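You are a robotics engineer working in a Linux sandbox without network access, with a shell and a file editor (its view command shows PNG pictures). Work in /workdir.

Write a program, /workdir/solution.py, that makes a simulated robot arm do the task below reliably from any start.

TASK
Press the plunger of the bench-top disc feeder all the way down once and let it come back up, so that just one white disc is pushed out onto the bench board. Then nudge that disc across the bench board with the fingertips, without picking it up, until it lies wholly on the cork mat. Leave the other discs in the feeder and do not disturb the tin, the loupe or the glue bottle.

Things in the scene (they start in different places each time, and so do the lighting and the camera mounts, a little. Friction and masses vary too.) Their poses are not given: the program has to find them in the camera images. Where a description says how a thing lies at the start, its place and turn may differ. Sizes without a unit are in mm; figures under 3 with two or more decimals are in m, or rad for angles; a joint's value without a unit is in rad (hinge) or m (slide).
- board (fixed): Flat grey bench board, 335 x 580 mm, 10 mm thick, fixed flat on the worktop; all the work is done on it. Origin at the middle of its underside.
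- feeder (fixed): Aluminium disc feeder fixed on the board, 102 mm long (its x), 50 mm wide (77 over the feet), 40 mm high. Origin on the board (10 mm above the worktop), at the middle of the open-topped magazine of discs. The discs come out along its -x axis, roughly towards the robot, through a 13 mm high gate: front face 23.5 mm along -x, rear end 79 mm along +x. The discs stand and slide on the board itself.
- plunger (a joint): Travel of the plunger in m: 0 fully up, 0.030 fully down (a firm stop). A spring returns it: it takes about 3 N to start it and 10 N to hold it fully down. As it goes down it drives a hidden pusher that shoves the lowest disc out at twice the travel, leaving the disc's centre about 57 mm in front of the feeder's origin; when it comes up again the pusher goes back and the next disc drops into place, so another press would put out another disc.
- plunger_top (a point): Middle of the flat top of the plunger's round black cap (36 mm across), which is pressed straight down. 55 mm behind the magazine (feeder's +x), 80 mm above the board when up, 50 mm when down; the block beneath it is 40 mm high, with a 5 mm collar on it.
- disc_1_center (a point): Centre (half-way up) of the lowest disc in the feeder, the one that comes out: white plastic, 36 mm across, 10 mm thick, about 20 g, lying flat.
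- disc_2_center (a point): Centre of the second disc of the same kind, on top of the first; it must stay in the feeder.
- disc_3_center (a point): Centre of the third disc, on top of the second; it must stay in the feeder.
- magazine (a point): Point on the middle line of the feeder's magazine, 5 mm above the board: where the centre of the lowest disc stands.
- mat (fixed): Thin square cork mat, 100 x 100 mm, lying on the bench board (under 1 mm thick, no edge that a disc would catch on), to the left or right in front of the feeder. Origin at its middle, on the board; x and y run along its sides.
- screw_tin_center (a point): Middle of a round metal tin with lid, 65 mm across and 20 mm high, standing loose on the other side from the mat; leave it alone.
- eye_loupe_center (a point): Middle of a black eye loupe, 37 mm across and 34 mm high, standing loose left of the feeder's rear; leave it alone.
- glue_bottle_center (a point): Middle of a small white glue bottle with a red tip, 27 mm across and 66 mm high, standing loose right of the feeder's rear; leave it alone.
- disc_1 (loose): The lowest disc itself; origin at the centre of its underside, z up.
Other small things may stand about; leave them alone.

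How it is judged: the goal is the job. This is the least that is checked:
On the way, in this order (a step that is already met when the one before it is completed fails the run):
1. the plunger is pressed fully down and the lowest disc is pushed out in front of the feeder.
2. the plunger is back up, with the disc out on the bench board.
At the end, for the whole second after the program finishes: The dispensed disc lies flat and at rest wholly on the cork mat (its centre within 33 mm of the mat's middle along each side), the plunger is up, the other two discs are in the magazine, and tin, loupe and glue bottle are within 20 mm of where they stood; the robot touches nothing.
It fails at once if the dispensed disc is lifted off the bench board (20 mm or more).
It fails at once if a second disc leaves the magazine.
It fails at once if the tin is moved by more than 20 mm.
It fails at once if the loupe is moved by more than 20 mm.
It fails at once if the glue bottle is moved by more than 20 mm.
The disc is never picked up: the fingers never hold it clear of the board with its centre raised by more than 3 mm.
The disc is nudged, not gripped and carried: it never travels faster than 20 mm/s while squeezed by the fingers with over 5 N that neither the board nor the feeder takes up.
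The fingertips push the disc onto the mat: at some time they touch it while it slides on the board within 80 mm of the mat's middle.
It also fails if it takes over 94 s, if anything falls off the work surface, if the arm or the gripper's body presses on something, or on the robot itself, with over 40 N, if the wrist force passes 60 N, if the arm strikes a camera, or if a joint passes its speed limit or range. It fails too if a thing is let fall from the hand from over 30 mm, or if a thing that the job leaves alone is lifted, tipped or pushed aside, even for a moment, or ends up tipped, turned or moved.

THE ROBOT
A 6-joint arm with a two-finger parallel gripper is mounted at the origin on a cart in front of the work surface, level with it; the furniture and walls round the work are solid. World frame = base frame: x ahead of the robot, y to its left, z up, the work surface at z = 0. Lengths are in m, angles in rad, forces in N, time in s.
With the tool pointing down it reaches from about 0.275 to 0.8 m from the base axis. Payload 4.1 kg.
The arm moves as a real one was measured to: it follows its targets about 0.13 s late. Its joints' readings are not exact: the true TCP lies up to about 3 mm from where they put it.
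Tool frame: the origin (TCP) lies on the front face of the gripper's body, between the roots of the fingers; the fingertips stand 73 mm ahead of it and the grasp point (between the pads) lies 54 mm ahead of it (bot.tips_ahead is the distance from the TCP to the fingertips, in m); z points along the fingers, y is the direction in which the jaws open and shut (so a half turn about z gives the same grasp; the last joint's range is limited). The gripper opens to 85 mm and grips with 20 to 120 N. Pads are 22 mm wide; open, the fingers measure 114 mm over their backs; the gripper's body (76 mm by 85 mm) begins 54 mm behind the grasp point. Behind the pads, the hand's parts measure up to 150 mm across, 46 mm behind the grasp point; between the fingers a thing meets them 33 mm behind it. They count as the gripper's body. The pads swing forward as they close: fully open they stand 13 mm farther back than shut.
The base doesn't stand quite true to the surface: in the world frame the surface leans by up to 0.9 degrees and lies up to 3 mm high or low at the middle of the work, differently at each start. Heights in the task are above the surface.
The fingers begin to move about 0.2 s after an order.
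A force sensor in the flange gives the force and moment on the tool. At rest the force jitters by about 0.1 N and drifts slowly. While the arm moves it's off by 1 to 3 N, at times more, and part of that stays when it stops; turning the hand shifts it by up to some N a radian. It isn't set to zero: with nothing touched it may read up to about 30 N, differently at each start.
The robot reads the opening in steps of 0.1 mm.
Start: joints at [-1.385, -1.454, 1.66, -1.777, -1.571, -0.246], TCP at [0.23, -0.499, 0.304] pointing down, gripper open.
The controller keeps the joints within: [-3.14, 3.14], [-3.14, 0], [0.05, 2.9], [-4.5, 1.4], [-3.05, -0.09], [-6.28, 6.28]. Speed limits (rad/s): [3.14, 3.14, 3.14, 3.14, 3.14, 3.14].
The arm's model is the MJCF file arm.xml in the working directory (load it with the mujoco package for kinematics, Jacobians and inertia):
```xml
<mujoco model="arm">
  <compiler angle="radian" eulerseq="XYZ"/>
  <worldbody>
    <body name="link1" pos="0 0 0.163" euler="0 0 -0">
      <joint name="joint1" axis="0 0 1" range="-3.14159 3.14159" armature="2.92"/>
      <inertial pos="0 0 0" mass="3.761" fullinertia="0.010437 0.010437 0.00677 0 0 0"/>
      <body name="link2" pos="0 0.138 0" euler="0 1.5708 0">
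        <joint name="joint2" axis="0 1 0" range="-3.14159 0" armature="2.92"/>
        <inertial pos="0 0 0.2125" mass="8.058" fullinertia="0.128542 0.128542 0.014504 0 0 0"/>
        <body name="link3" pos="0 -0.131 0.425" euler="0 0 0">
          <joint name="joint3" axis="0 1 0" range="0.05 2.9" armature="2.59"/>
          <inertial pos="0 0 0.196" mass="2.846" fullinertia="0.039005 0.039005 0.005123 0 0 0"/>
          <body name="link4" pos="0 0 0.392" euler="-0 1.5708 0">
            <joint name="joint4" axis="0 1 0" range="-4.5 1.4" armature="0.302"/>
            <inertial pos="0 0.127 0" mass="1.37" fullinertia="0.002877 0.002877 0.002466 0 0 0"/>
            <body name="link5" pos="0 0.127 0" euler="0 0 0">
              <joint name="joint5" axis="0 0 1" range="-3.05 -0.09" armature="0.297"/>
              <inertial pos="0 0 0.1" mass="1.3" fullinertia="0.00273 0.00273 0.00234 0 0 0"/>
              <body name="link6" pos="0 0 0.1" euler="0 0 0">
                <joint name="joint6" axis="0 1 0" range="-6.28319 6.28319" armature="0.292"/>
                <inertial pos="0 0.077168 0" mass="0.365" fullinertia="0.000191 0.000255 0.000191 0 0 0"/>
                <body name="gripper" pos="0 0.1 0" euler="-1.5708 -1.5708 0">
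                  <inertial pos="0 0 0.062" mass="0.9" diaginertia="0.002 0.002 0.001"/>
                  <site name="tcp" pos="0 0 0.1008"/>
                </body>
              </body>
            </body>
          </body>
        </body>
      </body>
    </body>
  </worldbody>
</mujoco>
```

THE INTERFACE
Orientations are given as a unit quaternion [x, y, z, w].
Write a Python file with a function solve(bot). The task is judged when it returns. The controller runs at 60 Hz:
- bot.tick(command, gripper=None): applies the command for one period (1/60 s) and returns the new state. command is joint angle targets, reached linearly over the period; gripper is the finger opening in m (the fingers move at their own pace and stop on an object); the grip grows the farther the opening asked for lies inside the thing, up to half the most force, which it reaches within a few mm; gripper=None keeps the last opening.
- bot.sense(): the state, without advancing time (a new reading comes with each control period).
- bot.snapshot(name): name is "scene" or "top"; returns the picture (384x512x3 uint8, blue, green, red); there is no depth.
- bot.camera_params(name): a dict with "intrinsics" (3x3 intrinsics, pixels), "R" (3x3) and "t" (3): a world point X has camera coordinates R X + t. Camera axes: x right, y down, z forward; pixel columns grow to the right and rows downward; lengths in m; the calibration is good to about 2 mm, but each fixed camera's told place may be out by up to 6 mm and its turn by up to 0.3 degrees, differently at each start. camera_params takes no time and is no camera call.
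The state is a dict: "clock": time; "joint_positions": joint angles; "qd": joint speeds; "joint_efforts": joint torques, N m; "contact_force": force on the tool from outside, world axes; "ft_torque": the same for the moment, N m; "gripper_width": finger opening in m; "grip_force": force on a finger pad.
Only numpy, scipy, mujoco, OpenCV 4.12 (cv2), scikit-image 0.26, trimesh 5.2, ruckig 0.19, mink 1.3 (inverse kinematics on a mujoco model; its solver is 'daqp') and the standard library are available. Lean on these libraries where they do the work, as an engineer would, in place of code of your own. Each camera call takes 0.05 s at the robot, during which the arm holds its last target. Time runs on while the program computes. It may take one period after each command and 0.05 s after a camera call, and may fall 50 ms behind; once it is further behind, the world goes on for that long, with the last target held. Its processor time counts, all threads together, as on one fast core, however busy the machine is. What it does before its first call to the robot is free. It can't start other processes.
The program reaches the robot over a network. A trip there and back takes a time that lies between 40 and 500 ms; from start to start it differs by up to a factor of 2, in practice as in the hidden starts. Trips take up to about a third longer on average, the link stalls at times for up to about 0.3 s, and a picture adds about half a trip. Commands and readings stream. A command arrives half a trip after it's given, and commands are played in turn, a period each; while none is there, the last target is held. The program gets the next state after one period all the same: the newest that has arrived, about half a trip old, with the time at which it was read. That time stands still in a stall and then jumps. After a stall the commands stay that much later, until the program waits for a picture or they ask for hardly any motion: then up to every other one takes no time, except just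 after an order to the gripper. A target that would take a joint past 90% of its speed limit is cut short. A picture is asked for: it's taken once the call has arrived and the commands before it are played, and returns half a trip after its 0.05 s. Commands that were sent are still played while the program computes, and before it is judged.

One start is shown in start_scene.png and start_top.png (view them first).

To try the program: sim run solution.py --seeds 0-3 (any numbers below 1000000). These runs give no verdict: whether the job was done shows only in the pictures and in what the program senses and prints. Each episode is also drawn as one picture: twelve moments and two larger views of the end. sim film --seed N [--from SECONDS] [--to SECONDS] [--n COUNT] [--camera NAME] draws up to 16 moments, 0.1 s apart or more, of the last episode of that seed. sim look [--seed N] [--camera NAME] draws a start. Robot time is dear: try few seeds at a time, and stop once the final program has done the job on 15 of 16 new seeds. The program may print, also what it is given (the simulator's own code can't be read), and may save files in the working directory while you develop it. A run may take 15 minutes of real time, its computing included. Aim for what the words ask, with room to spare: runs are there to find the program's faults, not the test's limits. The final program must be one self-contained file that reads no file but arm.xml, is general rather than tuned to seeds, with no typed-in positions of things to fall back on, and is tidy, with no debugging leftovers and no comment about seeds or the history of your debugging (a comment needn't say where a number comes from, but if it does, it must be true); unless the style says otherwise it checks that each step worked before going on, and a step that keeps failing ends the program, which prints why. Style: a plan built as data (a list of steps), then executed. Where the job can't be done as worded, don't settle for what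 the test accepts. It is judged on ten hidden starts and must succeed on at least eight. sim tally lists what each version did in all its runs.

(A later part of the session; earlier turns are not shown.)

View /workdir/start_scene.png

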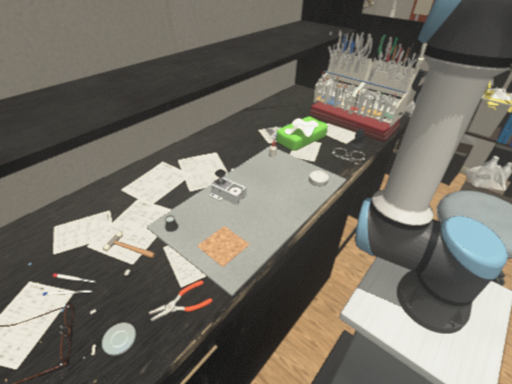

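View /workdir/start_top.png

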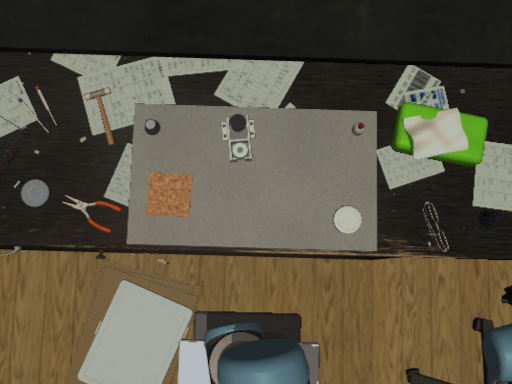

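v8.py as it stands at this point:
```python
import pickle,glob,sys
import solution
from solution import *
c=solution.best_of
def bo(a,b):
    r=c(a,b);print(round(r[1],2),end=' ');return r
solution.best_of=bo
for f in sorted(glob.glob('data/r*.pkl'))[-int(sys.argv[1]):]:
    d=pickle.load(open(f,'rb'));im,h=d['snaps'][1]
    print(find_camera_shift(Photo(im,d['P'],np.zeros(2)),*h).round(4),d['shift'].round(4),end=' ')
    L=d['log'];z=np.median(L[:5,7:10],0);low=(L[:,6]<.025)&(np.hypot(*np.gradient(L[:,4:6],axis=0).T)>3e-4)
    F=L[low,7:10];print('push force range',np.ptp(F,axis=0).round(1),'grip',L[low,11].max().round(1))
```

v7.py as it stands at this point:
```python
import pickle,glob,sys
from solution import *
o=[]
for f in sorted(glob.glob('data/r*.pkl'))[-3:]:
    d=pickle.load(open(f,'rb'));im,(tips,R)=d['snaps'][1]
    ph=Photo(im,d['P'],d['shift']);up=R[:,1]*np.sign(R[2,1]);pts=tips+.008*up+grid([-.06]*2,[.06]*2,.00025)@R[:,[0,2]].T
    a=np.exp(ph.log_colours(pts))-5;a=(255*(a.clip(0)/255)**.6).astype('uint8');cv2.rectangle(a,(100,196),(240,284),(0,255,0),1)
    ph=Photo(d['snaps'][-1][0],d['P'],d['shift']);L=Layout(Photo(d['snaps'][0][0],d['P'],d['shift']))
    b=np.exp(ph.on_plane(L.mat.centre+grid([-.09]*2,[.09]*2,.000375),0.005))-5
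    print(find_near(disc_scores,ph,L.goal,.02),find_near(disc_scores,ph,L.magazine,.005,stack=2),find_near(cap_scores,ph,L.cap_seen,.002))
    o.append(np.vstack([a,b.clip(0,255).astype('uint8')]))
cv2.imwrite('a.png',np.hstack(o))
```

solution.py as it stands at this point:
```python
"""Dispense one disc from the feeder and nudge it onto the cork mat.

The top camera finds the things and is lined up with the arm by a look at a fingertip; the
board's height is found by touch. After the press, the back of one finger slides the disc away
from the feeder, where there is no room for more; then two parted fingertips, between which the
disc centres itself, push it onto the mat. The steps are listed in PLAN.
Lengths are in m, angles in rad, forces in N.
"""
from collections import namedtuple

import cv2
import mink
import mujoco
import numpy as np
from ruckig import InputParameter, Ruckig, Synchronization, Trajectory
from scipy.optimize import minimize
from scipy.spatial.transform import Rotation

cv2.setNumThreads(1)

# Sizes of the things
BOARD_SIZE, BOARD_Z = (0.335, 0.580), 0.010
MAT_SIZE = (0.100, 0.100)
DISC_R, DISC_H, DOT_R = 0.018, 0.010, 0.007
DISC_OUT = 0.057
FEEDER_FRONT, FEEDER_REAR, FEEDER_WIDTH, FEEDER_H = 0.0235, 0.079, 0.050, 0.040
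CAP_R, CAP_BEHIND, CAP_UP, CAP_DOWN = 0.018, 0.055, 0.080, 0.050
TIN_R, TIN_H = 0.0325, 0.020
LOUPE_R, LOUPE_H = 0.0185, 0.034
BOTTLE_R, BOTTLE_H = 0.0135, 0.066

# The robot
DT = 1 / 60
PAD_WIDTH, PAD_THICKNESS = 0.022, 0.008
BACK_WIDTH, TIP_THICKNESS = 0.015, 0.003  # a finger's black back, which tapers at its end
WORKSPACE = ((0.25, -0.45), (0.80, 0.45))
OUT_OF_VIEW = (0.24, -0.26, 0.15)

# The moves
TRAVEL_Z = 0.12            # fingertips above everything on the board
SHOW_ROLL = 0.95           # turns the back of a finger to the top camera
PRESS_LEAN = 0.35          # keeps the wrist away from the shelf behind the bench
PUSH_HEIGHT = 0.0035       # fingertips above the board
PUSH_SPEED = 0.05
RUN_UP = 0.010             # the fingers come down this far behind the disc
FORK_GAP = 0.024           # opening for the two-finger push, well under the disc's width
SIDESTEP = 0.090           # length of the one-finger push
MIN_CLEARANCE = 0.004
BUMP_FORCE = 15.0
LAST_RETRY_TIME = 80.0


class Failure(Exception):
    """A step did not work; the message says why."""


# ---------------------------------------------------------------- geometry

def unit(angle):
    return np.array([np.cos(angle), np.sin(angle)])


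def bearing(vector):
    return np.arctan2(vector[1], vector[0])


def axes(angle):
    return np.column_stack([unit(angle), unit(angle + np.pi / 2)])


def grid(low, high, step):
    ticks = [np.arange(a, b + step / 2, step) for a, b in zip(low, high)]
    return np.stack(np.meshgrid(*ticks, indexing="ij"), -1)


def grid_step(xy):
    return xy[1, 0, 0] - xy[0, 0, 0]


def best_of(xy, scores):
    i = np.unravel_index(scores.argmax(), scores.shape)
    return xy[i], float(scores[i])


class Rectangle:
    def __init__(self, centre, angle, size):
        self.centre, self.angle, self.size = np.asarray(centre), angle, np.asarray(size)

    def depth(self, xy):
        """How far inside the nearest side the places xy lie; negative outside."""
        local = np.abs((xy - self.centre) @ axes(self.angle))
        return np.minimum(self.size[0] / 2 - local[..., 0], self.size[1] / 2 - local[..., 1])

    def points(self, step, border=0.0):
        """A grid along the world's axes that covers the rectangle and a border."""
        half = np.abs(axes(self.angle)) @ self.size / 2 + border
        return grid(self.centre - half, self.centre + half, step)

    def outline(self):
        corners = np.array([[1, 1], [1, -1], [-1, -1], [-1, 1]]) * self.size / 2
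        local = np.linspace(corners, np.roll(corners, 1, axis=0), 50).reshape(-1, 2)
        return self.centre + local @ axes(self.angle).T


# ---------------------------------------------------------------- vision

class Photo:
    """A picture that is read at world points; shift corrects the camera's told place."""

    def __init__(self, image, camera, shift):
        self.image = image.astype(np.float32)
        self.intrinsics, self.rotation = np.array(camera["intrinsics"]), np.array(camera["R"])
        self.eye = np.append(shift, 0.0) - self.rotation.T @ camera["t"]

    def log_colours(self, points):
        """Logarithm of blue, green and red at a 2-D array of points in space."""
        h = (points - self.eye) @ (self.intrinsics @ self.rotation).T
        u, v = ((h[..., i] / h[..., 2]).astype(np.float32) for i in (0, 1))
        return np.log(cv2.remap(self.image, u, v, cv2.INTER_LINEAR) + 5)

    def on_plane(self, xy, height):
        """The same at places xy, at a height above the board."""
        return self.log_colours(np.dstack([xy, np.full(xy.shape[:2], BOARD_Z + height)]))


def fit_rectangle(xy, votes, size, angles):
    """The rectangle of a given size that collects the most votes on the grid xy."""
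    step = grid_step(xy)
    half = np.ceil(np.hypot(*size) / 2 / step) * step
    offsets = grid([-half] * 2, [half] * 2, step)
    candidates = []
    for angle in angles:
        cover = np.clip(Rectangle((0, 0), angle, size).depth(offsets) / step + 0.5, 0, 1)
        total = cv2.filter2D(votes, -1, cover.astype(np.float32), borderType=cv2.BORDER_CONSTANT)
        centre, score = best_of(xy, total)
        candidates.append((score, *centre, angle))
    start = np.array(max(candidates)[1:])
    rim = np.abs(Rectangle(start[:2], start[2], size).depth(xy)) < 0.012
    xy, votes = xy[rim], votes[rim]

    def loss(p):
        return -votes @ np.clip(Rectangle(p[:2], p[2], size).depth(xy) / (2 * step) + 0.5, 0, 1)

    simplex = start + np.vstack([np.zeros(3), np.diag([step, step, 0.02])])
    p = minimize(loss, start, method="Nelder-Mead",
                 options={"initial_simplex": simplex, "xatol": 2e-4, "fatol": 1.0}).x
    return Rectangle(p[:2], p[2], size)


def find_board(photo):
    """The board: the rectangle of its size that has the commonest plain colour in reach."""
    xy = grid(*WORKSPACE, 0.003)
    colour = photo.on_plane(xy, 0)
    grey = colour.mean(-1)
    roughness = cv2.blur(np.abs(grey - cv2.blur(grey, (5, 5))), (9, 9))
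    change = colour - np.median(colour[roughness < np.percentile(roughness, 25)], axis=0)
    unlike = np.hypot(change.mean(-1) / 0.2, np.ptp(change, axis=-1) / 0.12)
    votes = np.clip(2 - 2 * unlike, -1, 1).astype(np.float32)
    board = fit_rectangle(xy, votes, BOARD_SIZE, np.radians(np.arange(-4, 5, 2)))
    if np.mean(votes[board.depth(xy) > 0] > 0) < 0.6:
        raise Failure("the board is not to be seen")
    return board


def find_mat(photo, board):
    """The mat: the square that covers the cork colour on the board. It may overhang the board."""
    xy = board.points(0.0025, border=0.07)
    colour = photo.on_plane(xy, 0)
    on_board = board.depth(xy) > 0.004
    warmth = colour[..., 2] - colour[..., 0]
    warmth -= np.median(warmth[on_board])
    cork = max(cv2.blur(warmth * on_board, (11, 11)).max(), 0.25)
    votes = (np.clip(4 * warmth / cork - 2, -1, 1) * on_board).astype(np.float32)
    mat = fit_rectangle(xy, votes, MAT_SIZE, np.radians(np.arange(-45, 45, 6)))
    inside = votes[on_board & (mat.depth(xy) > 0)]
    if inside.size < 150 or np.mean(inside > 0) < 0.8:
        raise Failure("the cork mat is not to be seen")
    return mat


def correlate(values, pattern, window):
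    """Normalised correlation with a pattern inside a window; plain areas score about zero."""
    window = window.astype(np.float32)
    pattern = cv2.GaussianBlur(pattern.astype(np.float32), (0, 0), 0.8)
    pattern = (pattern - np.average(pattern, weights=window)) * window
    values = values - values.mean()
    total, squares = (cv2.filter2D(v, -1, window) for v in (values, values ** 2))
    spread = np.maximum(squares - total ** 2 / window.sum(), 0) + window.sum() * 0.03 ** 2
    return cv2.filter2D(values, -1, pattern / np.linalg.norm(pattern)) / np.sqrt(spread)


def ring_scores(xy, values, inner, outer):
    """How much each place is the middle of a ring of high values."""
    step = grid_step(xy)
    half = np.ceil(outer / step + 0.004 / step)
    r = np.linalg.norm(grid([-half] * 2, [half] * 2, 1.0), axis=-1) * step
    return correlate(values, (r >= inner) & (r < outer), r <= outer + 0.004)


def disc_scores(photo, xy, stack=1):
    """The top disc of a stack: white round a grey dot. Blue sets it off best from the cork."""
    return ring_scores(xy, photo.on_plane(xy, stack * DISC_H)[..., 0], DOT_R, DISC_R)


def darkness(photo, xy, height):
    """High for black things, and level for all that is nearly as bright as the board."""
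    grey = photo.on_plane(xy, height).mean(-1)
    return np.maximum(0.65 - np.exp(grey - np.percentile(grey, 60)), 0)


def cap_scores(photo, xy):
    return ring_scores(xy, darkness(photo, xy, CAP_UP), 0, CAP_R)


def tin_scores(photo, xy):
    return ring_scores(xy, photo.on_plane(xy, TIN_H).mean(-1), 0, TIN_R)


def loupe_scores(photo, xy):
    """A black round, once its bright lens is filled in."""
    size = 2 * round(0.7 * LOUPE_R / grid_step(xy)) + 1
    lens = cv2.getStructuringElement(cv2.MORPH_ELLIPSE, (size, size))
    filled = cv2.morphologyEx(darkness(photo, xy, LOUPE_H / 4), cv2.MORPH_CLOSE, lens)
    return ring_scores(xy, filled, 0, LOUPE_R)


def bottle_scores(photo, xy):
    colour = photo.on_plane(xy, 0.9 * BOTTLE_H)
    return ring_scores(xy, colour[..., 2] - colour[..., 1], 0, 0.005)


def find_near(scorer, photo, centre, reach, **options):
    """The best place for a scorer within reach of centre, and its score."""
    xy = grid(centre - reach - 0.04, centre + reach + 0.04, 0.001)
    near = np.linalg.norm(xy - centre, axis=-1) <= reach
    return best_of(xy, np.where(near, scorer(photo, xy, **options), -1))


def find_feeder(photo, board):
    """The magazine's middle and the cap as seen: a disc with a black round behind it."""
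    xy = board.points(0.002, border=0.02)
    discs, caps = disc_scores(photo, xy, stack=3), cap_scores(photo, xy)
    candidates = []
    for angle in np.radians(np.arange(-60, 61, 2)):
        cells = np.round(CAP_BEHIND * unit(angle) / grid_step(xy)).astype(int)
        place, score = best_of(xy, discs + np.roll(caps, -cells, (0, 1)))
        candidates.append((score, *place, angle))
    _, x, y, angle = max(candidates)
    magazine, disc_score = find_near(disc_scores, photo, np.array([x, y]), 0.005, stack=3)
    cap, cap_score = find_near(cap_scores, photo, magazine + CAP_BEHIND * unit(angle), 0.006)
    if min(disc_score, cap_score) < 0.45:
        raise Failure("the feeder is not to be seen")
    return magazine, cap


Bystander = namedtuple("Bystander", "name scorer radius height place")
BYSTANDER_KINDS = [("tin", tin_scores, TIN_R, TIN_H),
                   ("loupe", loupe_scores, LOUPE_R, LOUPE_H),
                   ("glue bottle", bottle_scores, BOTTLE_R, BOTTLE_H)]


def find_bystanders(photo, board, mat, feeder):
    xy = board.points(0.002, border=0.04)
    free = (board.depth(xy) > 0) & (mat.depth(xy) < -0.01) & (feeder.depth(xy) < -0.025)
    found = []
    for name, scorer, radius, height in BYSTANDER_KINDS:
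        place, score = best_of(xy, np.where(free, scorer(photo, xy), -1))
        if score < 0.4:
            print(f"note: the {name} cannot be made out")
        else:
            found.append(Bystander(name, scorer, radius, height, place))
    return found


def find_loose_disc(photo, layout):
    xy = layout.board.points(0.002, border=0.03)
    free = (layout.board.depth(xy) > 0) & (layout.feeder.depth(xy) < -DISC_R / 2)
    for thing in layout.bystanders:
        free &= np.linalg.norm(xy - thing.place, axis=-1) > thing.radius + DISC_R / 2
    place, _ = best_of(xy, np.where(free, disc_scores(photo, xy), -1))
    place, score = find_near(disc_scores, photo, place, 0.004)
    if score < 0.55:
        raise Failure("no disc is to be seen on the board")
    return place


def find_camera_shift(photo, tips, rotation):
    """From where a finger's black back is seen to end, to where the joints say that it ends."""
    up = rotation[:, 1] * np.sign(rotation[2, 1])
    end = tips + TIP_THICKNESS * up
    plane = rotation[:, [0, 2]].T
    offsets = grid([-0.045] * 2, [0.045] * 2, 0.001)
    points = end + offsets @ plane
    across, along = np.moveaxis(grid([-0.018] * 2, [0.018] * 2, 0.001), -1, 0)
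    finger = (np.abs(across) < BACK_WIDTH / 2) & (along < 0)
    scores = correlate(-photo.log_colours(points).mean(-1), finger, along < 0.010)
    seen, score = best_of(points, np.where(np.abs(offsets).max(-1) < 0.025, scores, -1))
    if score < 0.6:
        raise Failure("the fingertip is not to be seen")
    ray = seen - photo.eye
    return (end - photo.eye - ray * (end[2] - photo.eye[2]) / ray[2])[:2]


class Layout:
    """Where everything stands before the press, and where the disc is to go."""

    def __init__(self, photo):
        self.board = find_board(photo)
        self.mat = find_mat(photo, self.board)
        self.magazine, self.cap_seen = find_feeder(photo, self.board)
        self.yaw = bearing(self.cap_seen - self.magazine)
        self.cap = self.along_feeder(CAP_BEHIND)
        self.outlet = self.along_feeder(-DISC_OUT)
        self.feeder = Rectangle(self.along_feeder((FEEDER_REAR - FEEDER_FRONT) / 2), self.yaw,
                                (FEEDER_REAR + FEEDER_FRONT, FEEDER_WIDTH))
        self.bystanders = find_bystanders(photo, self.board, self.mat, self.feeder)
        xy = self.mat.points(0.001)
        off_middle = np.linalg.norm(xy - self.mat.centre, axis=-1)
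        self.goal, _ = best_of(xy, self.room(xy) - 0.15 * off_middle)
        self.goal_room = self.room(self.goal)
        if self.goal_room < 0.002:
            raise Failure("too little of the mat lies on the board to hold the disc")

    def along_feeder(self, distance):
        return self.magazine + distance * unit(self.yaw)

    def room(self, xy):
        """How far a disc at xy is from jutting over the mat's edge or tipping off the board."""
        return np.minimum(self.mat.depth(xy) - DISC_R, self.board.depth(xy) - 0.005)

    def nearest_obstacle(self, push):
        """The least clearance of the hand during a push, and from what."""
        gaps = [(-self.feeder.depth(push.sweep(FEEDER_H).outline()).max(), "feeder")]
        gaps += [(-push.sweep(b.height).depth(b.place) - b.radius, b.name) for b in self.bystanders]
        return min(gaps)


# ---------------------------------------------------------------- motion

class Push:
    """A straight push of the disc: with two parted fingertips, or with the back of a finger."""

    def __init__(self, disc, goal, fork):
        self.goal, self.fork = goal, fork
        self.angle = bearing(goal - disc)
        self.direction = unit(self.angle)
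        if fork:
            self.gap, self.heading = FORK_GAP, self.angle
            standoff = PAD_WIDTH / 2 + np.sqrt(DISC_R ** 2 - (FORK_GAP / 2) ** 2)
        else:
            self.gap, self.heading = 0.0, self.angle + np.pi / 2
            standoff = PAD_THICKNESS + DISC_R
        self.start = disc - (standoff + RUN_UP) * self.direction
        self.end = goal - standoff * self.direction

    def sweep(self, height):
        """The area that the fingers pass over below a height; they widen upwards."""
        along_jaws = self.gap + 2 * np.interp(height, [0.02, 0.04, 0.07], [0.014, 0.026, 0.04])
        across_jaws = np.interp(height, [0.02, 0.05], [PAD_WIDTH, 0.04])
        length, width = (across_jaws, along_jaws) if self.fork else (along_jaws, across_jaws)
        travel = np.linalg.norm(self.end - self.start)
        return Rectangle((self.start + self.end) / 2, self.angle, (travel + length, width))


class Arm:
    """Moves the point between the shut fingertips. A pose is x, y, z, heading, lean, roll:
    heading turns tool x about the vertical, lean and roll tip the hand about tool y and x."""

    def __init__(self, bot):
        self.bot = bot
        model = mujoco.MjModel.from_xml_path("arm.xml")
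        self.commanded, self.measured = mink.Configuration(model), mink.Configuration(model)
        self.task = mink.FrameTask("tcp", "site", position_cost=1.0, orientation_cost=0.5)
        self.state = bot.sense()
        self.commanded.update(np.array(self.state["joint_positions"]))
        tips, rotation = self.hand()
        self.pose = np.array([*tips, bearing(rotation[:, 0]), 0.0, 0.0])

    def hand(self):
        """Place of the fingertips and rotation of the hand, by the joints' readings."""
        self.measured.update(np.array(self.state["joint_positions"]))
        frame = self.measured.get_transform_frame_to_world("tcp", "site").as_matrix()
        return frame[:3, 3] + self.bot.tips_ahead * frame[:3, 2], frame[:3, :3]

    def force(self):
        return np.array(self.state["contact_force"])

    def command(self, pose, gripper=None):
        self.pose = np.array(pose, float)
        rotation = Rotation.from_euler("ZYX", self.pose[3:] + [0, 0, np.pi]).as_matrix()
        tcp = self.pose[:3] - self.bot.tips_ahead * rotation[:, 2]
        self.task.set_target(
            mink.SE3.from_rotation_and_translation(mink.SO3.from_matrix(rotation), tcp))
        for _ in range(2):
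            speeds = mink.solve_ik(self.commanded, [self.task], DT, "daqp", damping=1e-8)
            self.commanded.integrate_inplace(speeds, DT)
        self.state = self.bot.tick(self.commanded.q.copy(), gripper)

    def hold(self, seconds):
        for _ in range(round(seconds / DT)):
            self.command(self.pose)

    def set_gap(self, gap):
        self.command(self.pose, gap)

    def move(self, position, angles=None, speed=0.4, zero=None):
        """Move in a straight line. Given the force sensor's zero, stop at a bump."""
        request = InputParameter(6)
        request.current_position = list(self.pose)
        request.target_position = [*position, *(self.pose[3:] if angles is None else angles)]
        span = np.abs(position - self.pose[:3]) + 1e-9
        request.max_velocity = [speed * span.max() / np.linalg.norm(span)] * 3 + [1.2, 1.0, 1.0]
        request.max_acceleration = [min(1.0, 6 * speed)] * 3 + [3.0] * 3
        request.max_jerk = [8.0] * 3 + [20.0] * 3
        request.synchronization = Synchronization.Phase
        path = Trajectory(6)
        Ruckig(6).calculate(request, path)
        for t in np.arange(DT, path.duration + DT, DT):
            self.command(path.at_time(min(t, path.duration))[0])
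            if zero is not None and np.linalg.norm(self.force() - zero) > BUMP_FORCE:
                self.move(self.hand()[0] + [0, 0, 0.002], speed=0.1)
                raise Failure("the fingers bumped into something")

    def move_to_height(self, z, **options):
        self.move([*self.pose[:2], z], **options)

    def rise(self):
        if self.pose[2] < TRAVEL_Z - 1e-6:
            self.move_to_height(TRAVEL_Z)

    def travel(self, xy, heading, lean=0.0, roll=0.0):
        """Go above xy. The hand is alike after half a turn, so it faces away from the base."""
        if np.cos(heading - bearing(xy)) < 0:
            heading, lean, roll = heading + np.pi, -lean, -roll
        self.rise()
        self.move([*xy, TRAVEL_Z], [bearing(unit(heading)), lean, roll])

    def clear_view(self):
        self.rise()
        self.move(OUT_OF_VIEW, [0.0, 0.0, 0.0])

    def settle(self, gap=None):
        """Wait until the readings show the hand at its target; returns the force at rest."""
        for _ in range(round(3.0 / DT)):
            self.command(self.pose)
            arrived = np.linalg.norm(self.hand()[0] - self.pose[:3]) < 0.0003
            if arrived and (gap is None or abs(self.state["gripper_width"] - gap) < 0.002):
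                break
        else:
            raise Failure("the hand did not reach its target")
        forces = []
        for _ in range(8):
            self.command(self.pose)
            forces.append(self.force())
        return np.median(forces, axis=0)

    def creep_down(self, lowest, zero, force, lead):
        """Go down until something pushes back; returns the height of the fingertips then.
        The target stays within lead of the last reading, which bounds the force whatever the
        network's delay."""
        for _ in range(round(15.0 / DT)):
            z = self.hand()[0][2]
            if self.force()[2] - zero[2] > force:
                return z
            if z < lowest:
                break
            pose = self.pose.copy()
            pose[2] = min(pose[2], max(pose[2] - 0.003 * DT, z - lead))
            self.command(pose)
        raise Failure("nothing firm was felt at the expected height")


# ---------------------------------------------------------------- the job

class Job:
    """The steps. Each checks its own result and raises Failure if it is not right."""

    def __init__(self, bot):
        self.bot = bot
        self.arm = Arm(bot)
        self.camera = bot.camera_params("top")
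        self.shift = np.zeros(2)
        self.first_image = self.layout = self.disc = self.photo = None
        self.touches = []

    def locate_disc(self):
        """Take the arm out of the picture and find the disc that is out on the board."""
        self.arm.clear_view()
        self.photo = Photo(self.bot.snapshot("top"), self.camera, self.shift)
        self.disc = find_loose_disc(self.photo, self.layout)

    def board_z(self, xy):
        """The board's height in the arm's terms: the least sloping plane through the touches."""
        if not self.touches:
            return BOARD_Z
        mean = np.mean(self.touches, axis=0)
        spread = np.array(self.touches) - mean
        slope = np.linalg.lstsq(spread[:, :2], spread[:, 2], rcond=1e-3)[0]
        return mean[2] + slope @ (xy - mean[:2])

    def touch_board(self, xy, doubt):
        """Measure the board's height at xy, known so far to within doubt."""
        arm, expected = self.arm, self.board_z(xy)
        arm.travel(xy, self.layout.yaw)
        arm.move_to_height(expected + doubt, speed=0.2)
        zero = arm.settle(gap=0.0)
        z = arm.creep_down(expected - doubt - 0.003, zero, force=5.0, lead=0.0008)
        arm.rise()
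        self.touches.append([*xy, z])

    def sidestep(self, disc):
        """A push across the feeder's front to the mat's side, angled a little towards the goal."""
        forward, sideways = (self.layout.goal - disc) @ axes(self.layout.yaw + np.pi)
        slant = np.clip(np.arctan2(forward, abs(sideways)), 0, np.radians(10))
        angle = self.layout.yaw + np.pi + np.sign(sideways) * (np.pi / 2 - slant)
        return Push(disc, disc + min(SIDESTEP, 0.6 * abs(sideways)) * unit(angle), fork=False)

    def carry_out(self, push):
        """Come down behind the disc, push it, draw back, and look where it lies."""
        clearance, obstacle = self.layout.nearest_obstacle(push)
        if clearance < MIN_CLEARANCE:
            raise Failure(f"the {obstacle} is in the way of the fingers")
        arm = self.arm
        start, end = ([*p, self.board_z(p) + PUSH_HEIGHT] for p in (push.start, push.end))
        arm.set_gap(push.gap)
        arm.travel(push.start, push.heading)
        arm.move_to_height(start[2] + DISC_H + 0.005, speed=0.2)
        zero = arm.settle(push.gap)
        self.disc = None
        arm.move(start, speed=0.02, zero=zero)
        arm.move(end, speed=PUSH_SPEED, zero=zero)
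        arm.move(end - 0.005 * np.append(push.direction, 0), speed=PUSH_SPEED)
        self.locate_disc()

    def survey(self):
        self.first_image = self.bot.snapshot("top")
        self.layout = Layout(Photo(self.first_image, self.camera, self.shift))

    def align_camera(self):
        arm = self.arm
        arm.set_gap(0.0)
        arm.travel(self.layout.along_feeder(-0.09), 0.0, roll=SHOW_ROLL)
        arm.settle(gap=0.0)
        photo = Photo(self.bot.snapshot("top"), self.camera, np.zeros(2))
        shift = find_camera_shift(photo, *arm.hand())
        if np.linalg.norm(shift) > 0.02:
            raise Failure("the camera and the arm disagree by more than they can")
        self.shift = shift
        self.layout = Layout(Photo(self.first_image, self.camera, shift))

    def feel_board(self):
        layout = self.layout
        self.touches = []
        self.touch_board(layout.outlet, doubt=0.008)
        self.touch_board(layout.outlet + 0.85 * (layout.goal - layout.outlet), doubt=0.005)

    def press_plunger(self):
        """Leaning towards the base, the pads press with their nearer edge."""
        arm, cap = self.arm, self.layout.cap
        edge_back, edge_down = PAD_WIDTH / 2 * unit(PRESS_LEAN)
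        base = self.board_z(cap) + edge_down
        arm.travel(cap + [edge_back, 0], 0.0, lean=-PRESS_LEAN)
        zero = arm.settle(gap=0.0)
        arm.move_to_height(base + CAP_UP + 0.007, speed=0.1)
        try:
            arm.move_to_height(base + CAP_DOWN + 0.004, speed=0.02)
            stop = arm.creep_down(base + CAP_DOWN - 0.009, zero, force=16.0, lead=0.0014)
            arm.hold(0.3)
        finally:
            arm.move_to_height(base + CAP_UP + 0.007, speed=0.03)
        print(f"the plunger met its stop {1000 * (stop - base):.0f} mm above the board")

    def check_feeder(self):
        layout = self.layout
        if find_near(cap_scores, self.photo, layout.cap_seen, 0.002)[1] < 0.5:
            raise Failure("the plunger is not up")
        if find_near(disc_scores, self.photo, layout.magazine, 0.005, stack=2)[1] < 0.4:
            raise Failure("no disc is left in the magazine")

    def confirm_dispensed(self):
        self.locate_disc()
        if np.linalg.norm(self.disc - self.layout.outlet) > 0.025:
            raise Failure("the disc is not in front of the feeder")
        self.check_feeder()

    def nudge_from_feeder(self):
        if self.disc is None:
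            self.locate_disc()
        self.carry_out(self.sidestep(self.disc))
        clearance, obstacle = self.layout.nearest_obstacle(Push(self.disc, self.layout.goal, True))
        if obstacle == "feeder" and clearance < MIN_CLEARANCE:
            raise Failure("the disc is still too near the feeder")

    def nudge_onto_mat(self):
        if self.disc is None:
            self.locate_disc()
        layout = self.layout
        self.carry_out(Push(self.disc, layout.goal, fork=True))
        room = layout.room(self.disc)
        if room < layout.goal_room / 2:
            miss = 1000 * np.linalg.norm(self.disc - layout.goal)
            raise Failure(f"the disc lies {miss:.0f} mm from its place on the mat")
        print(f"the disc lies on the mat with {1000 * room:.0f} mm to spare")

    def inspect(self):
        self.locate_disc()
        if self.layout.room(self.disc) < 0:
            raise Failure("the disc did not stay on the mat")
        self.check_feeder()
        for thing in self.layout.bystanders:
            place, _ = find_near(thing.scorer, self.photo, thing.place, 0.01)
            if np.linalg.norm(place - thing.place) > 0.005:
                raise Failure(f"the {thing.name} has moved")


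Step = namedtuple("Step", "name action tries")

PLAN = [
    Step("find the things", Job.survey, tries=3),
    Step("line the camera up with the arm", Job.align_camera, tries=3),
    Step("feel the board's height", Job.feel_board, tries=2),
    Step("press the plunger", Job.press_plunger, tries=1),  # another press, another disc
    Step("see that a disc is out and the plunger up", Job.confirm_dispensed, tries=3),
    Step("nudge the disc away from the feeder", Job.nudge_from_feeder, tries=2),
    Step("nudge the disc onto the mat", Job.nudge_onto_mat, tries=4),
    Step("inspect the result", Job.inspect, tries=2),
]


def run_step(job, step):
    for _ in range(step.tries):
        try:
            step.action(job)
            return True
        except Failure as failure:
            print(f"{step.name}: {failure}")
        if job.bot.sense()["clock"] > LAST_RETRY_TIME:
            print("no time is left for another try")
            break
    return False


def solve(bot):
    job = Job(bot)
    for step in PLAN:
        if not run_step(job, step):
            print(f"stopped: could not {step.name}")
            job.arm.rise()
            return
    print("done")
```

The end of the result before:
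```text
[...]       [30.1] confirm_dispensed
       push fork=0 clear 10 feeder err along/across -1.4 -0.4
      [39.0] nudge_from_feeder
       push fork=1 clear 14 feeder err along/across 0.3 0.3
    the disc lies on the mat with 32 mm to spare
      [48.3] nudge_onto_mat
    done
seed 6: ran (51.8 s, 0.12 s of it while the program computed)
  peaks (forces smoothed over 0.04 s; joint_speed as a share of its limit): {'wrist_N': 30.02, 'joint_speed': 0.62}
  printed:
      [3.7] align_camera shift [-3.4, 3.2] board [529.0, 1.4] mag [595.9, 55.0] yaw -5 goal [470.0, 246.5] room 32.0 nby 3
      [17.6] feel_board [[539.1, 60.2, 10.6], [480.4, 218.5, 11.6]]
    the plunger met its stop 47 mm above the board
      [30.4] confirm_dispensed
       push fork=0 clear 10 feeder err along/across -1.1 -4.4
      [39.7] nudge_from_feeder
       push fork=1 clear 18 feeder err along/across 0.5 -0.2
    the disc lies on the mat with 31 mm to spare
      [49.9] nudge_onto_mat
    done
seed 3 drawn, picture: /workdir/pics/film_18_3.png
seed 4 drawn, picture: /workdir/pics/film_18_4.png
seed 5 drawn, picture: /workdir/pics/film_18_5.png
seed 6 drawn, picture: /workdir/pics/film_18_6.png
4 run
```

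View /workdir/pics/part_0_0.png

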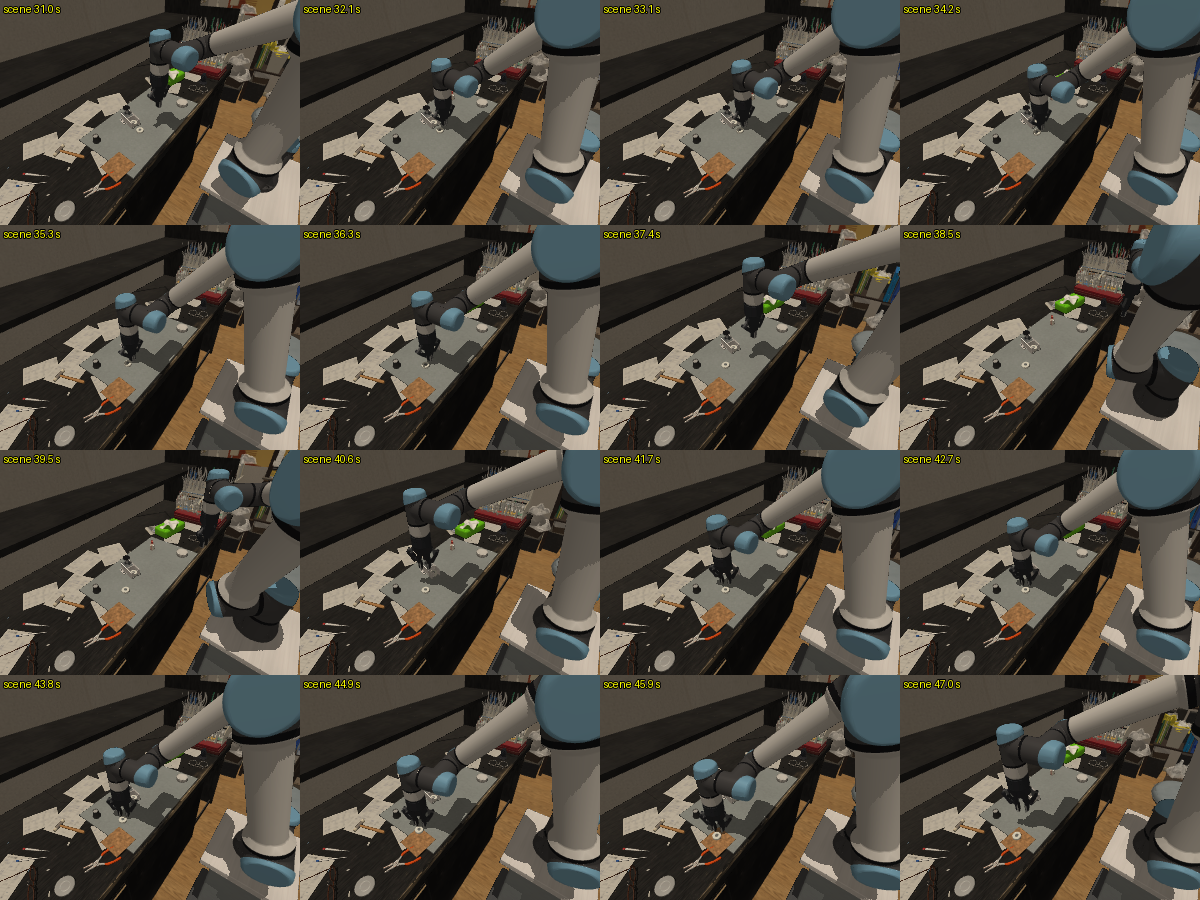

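```bash
cd /workdir; python - <<'E'
s=open('solution.py').read()
def rep(a,b):
    global s
    assert s.count(a)==1,a
    s=s.replace(a,b)
rep('''After the press, the back of one finger slides the disc away
from the feeder, where there is no room for more; then two parted fingertips, between which the
disc centres itself, push it onto the mat. The steps are listed in PLAN.''','''After the press, one pad of the open hand slides the disc away
from the feeder, where there is little room; then two slightly parted fingertips, against which
the disc centres itself, push it onto the mat. It is never gripped. The steps are listed in PLAN.''')
rep("PAD_WIDTH, PAD_THICKNESS = 0.022, 0.008\n","PAD_WIDTH = 0.022\nFULL_GAP, FULL_SETBACK = 0.085, 0.013     # the pads swing back on an arc as they open\n")
rep("0.015, 0.003  #","0.015, 0.002  #")
rep("or with the back of a finger.","or with one pad of the open hand.")
rep('''            self.gap, self.heading = 0.0, self.angle + np.pi / 2
            standoff = PAD_THICKNESS + DISC_R
''','''            self.gap, self.heading = 2 * (DISC_R + RUN_UP), self.angle + np.pi / 2
            standoff = DISC_R - self.gap / 2
        self.setback = FULL_SETBACK * (self.gap / FULL_GAP) ** 3
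''')
rep("        start, end = ([*p, self.board_z(p) + PUSH_HEIGHT] for p in (push.start, push.end))\n","""        height = PUSH_HEIGHT - push.setback
        start, end = (np.append(p, self.board_z(p) + height) for p in (push.start, push.end))
""")
rep("Job.nudge_from_feeder, tries=2","Job.nudge_from_feeder, tries=3")
open('solution.py','w').write(s)
E
cat solution.py wrap.py > dev.py; sim run dev.py --seeds 4,6,8,9;python v8.py 4
```

```text
seed 4: ran (49.43 s)
  peaks (forces smoothed over 0.04 s; joint_speed as a share of its limit): {'wrist_N': 31.48, 'joint_speed': 0.5}
  printed:
      [3.5] align_camera shift [3.0, -0.0] board [527.7, 2.7] mag [563.4, 44.7] yaw -16 goal [441.1, -119.3] room 31.9 nby 3
      [16.9] feel_board [[508.5, 60.0, 11.3], [451.2, -92.4, 12.3]]
    the plunger met its stop 47 mm above the board
      [29.1] confirm_dispensed
       push fork=0 clear 13 feeder err along/across -1.4 0.2
      [38.0] nudge_from_feeder
       push fork=1 clear 14 feeder err along/across -0.3 -2.0
    the disc lies on the mat with 30 mm to spare
      [47.5] nudge_onto_mat
    done
seed 6: ran (51.88 s, 0.06 s of it while the program computed)
  peaks (forces smoothed over 0.04 s; joint_speed as a share of its limit): {'wrist_N': 29.84, 'joint_speed': 0.63}
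  printed:
      [3.6] align_camera shift [-3.3, 2.4] board [529.0, 0.7] mag [596.0, 53.4] yaw -4 goal [470.1, 245.7] room 31.9 nby 3
      [17.6] feel_board [[539.2, 57.6, 10.6], [480.4, 217.5, 11.6]]
    the plunger met its stop 47 mm above the board
      [30.5] confirm_dispensed
       push fork=0 clear 10 feeder err along/across -0.4 0.9
      [39.9] nudge_from_feeder
       push fork=1 clear 21 feeder err along/across -0.2 0.2
    the disc lies on the mat with 32 mm to spare
      [50.0] nudge_onto_mat
    done
seed 8: ran (51.42 s, 0.1 s of it while the program computed)
  peaks (forces smoothed over 0.04 s; joint_speed as a share of its limit): {'wrist_N': 31.01, 'joint_speed': 0.39}
  printed:
      [3.5] align_camera shift [-2.3, 3.1] board [526.5, 1.1] mag [530.9, 112.1] yaw 8 goal [439.9, -157.4] room 31.7 nby 3
      [17.8] feel_board [[474.6, 103.7, 8.3], [445.1, -118.3, 8.7]]
    the plunger met its stop 47 mm above the board
      [29.6] confirm_dispensed
       push fork=0 clear 10 feeder err along/across -1.0 -0.6
      [38.5] nudge_from_feeder
       push fork=1 clear 19 feeder err along/across 0.8 -1.9
    the disc lies on the mat with 30 mm to spare
      [49.6] nudge_onto_mat
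    done
seed 9: ran (54.76 s, 0.12 s of it while the program computed)
  peaks (forces smoothed over 0.04 s; joint_speed as a share of its limit): {'wrist_N': 29.67, 'joint_speed': 0.36}
  printed:
      [3.8] align_camera shift [-9.0, 0.0] board [528.5, 2.0] mag [585.9, -1.1] yaw 11 goal [454.9, -147.8] room 31.5 nby 3
      [21.1] feel_board [[530.0, -11.8, 7.6], [466.2, -127.4, 8.9]]
    the plunger met its stop 48 mm above the board
      [34.7] confirm_dispensed
       push fork=0 clear 10 feeder err along/across -0.7 -0.0
      [43.5] nudge_from_feeder
       push fork=1 clear 8 feeder err along/across -0.5 -0.5
    the disc lies on the mat with 31 mm to spare
      [52.6] nudge_onto_mat
    done
seed 4 drawn, picture: /workdir/pics/film_22_4.png
seed 6 drawn, picture: /workdir/pics/film_22_6.png
seed 8 drawn, picture: /workdir/pics/film_22_8.png
seed 9 drawn, picture: /workdir/pics/film_22_9.png
4 run
0.96 [ 0.003 -0.   ] [ 0.003 -0.   ] push force range [6.3 4.6 2.2] grip 0.1
0.96 [-0.0033  0.0024] [-0.0033  0.0024] push force range [6.1 2.9 2.1] grip 0.3
0.97 [-0.0023  0.0031] [-0.0023  0.0031] push force range [4.5 8.6 2.7] grip 0.2
0.97 [-0.009  0.   ] [-0.009  0.   ] push force range [3.3 2.6 2.1] grip 0.0
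```

```bash
cd /workdir; python - <<'E'
s=open('solution.py').read()
def rep(a,b):
    global s
    assert s.count(a)==1,a
    s=s.replace(a,b)
rep("speed=0.4, zero=None):","speed=0.4, zero=None, bump=BUMP_FORCE):")
rep("zero) > BUMP_FORCE:","zero) > bump:")
rep("0.004, speed=0.02)","0.004, speed=0.02, zero=zero, bump=28.0)")
rep('''        print(f"the plunger met its stop''','''        if stop > base + CAP_DOWN + 0.006:
            raise Failure("the plunger stopped short")
        print(f"the plunger met its stop''')
rep('''        layout = self.layout
        if find_near(cap_scores, self.photo, layout.cap_seen, 0.002)[1] < 0.5:
''','''        """The camera sees the cap aslant, so a cap that stayed down would seem displaced."""
        layout = self.layout
        cap, _ = find_near(cap_scores, self.photo, layout.cap_seen, 0.012)
        if np.linalg.norm(cap - layout.cap_seen) > 0.003:
''')
open('solution.py','w').write(s)
E
cat > v9.py <<'E'
import pickle,glob,sys
from solution import *
for f in sorted(glob.glob('data/r*.pkl')):
    d=pickle.load(open(f,'rb'));P=[Photo(s[0],d['P'],d['shift']) for s in d['snaps']];L=Layout(P[0])
    dc=[round(1000*np.linalg.norm(find_near(cap_scores,p,L.cap_seen,.012)[0]-L.cap_seen),1) for p in (P[2],P[-1])]
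    disc=(find_loose_disc(P[2],L)-L.magazine)@axes(L.yaw)*1000
    G=d['log'];i=np.where((np.linalg.norm(G[:,4:6]-L.cap-[.0103,0],axis=1)<.003))[0];G=G[i]
    z0=np.median(G[G[:,6]>.115][:20,7:10],0);F=G[:,7:10]-z0;k=G[:,6].argmin()
    on=np.where(F[:k,2]<2)[0][-1];st=np.where(F[:k,2]<13)[0][-1];fast=G[:k,3]>G[k,6]+.007
    print(dc,disc.round(1),'travel',round(1000*(G[on,6]-G[st,6]),1),'fastF',np.linalg.norm(F[:k][fast],axis=1).max().round(1),'peak',F[:,2].max().round(1),'mag',round(find_near(disc_scores,P[2],L.magazine,.005,stack=2)[1],2))
E
python v9.py
```

```text
[np.float64(0.0), np.float64(0.0)] [-56.6  -2.2] travel 30.5 fastF 10.7 peak 22.6 mag 0.8
[np.float64(0.0), np.float64(0.0)] [-57.    1.3] travel 30.8 fastF 12.8 peak 25.2 mag 0.83
[np.float64(1.0), np.float64(1.0)] [-57.   -1.3] travel 30.9 fastF 10.9 peak 23.0 mag 0.75
[np.float64(0.0), np.float64(0.0)] [-56.6   0.5] travel 30.8 fastF 8.9 peak 22.4 mag 0.84
[np.float64(0.0), np.float64(0.0)] [-57.1  -1. ] travel 30.6 fastF 8.1 peak 22.3 mag 0.83
[np.float64(0.0), np.float64(0.0)] [-56.1  -1.1] travel 30.6 fastF 12.2 peak 22.5 mag 0.83
[np.float64(0.0), np.float64(0.0)] [-56.7  -1.3] travel 30.8 fastF 12.3 peak 23.8 mag 0.81
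[np.float64(0.0), np.float64(0.0)] [-57.   -0.3] travel 30.8 fastF 12.7 peak 24.1 mag 0.79
[np.float64(0.0), np.float64(0.0)] [-56.2   0.9] travel 30.5 fastF 12.3 peak 22.3 mag 0.82
[np.float64(1.0), np.float64(0.0)] [-56.7  -0.7] travel 31.1 fastF 9.8 peak 24.1 mag 0.8
[np.float64(0.0), np.float64(0.0)] [-56.7   1.7] travel 30.9 fastF 30.2 peak 22.9 mag 0.8
```

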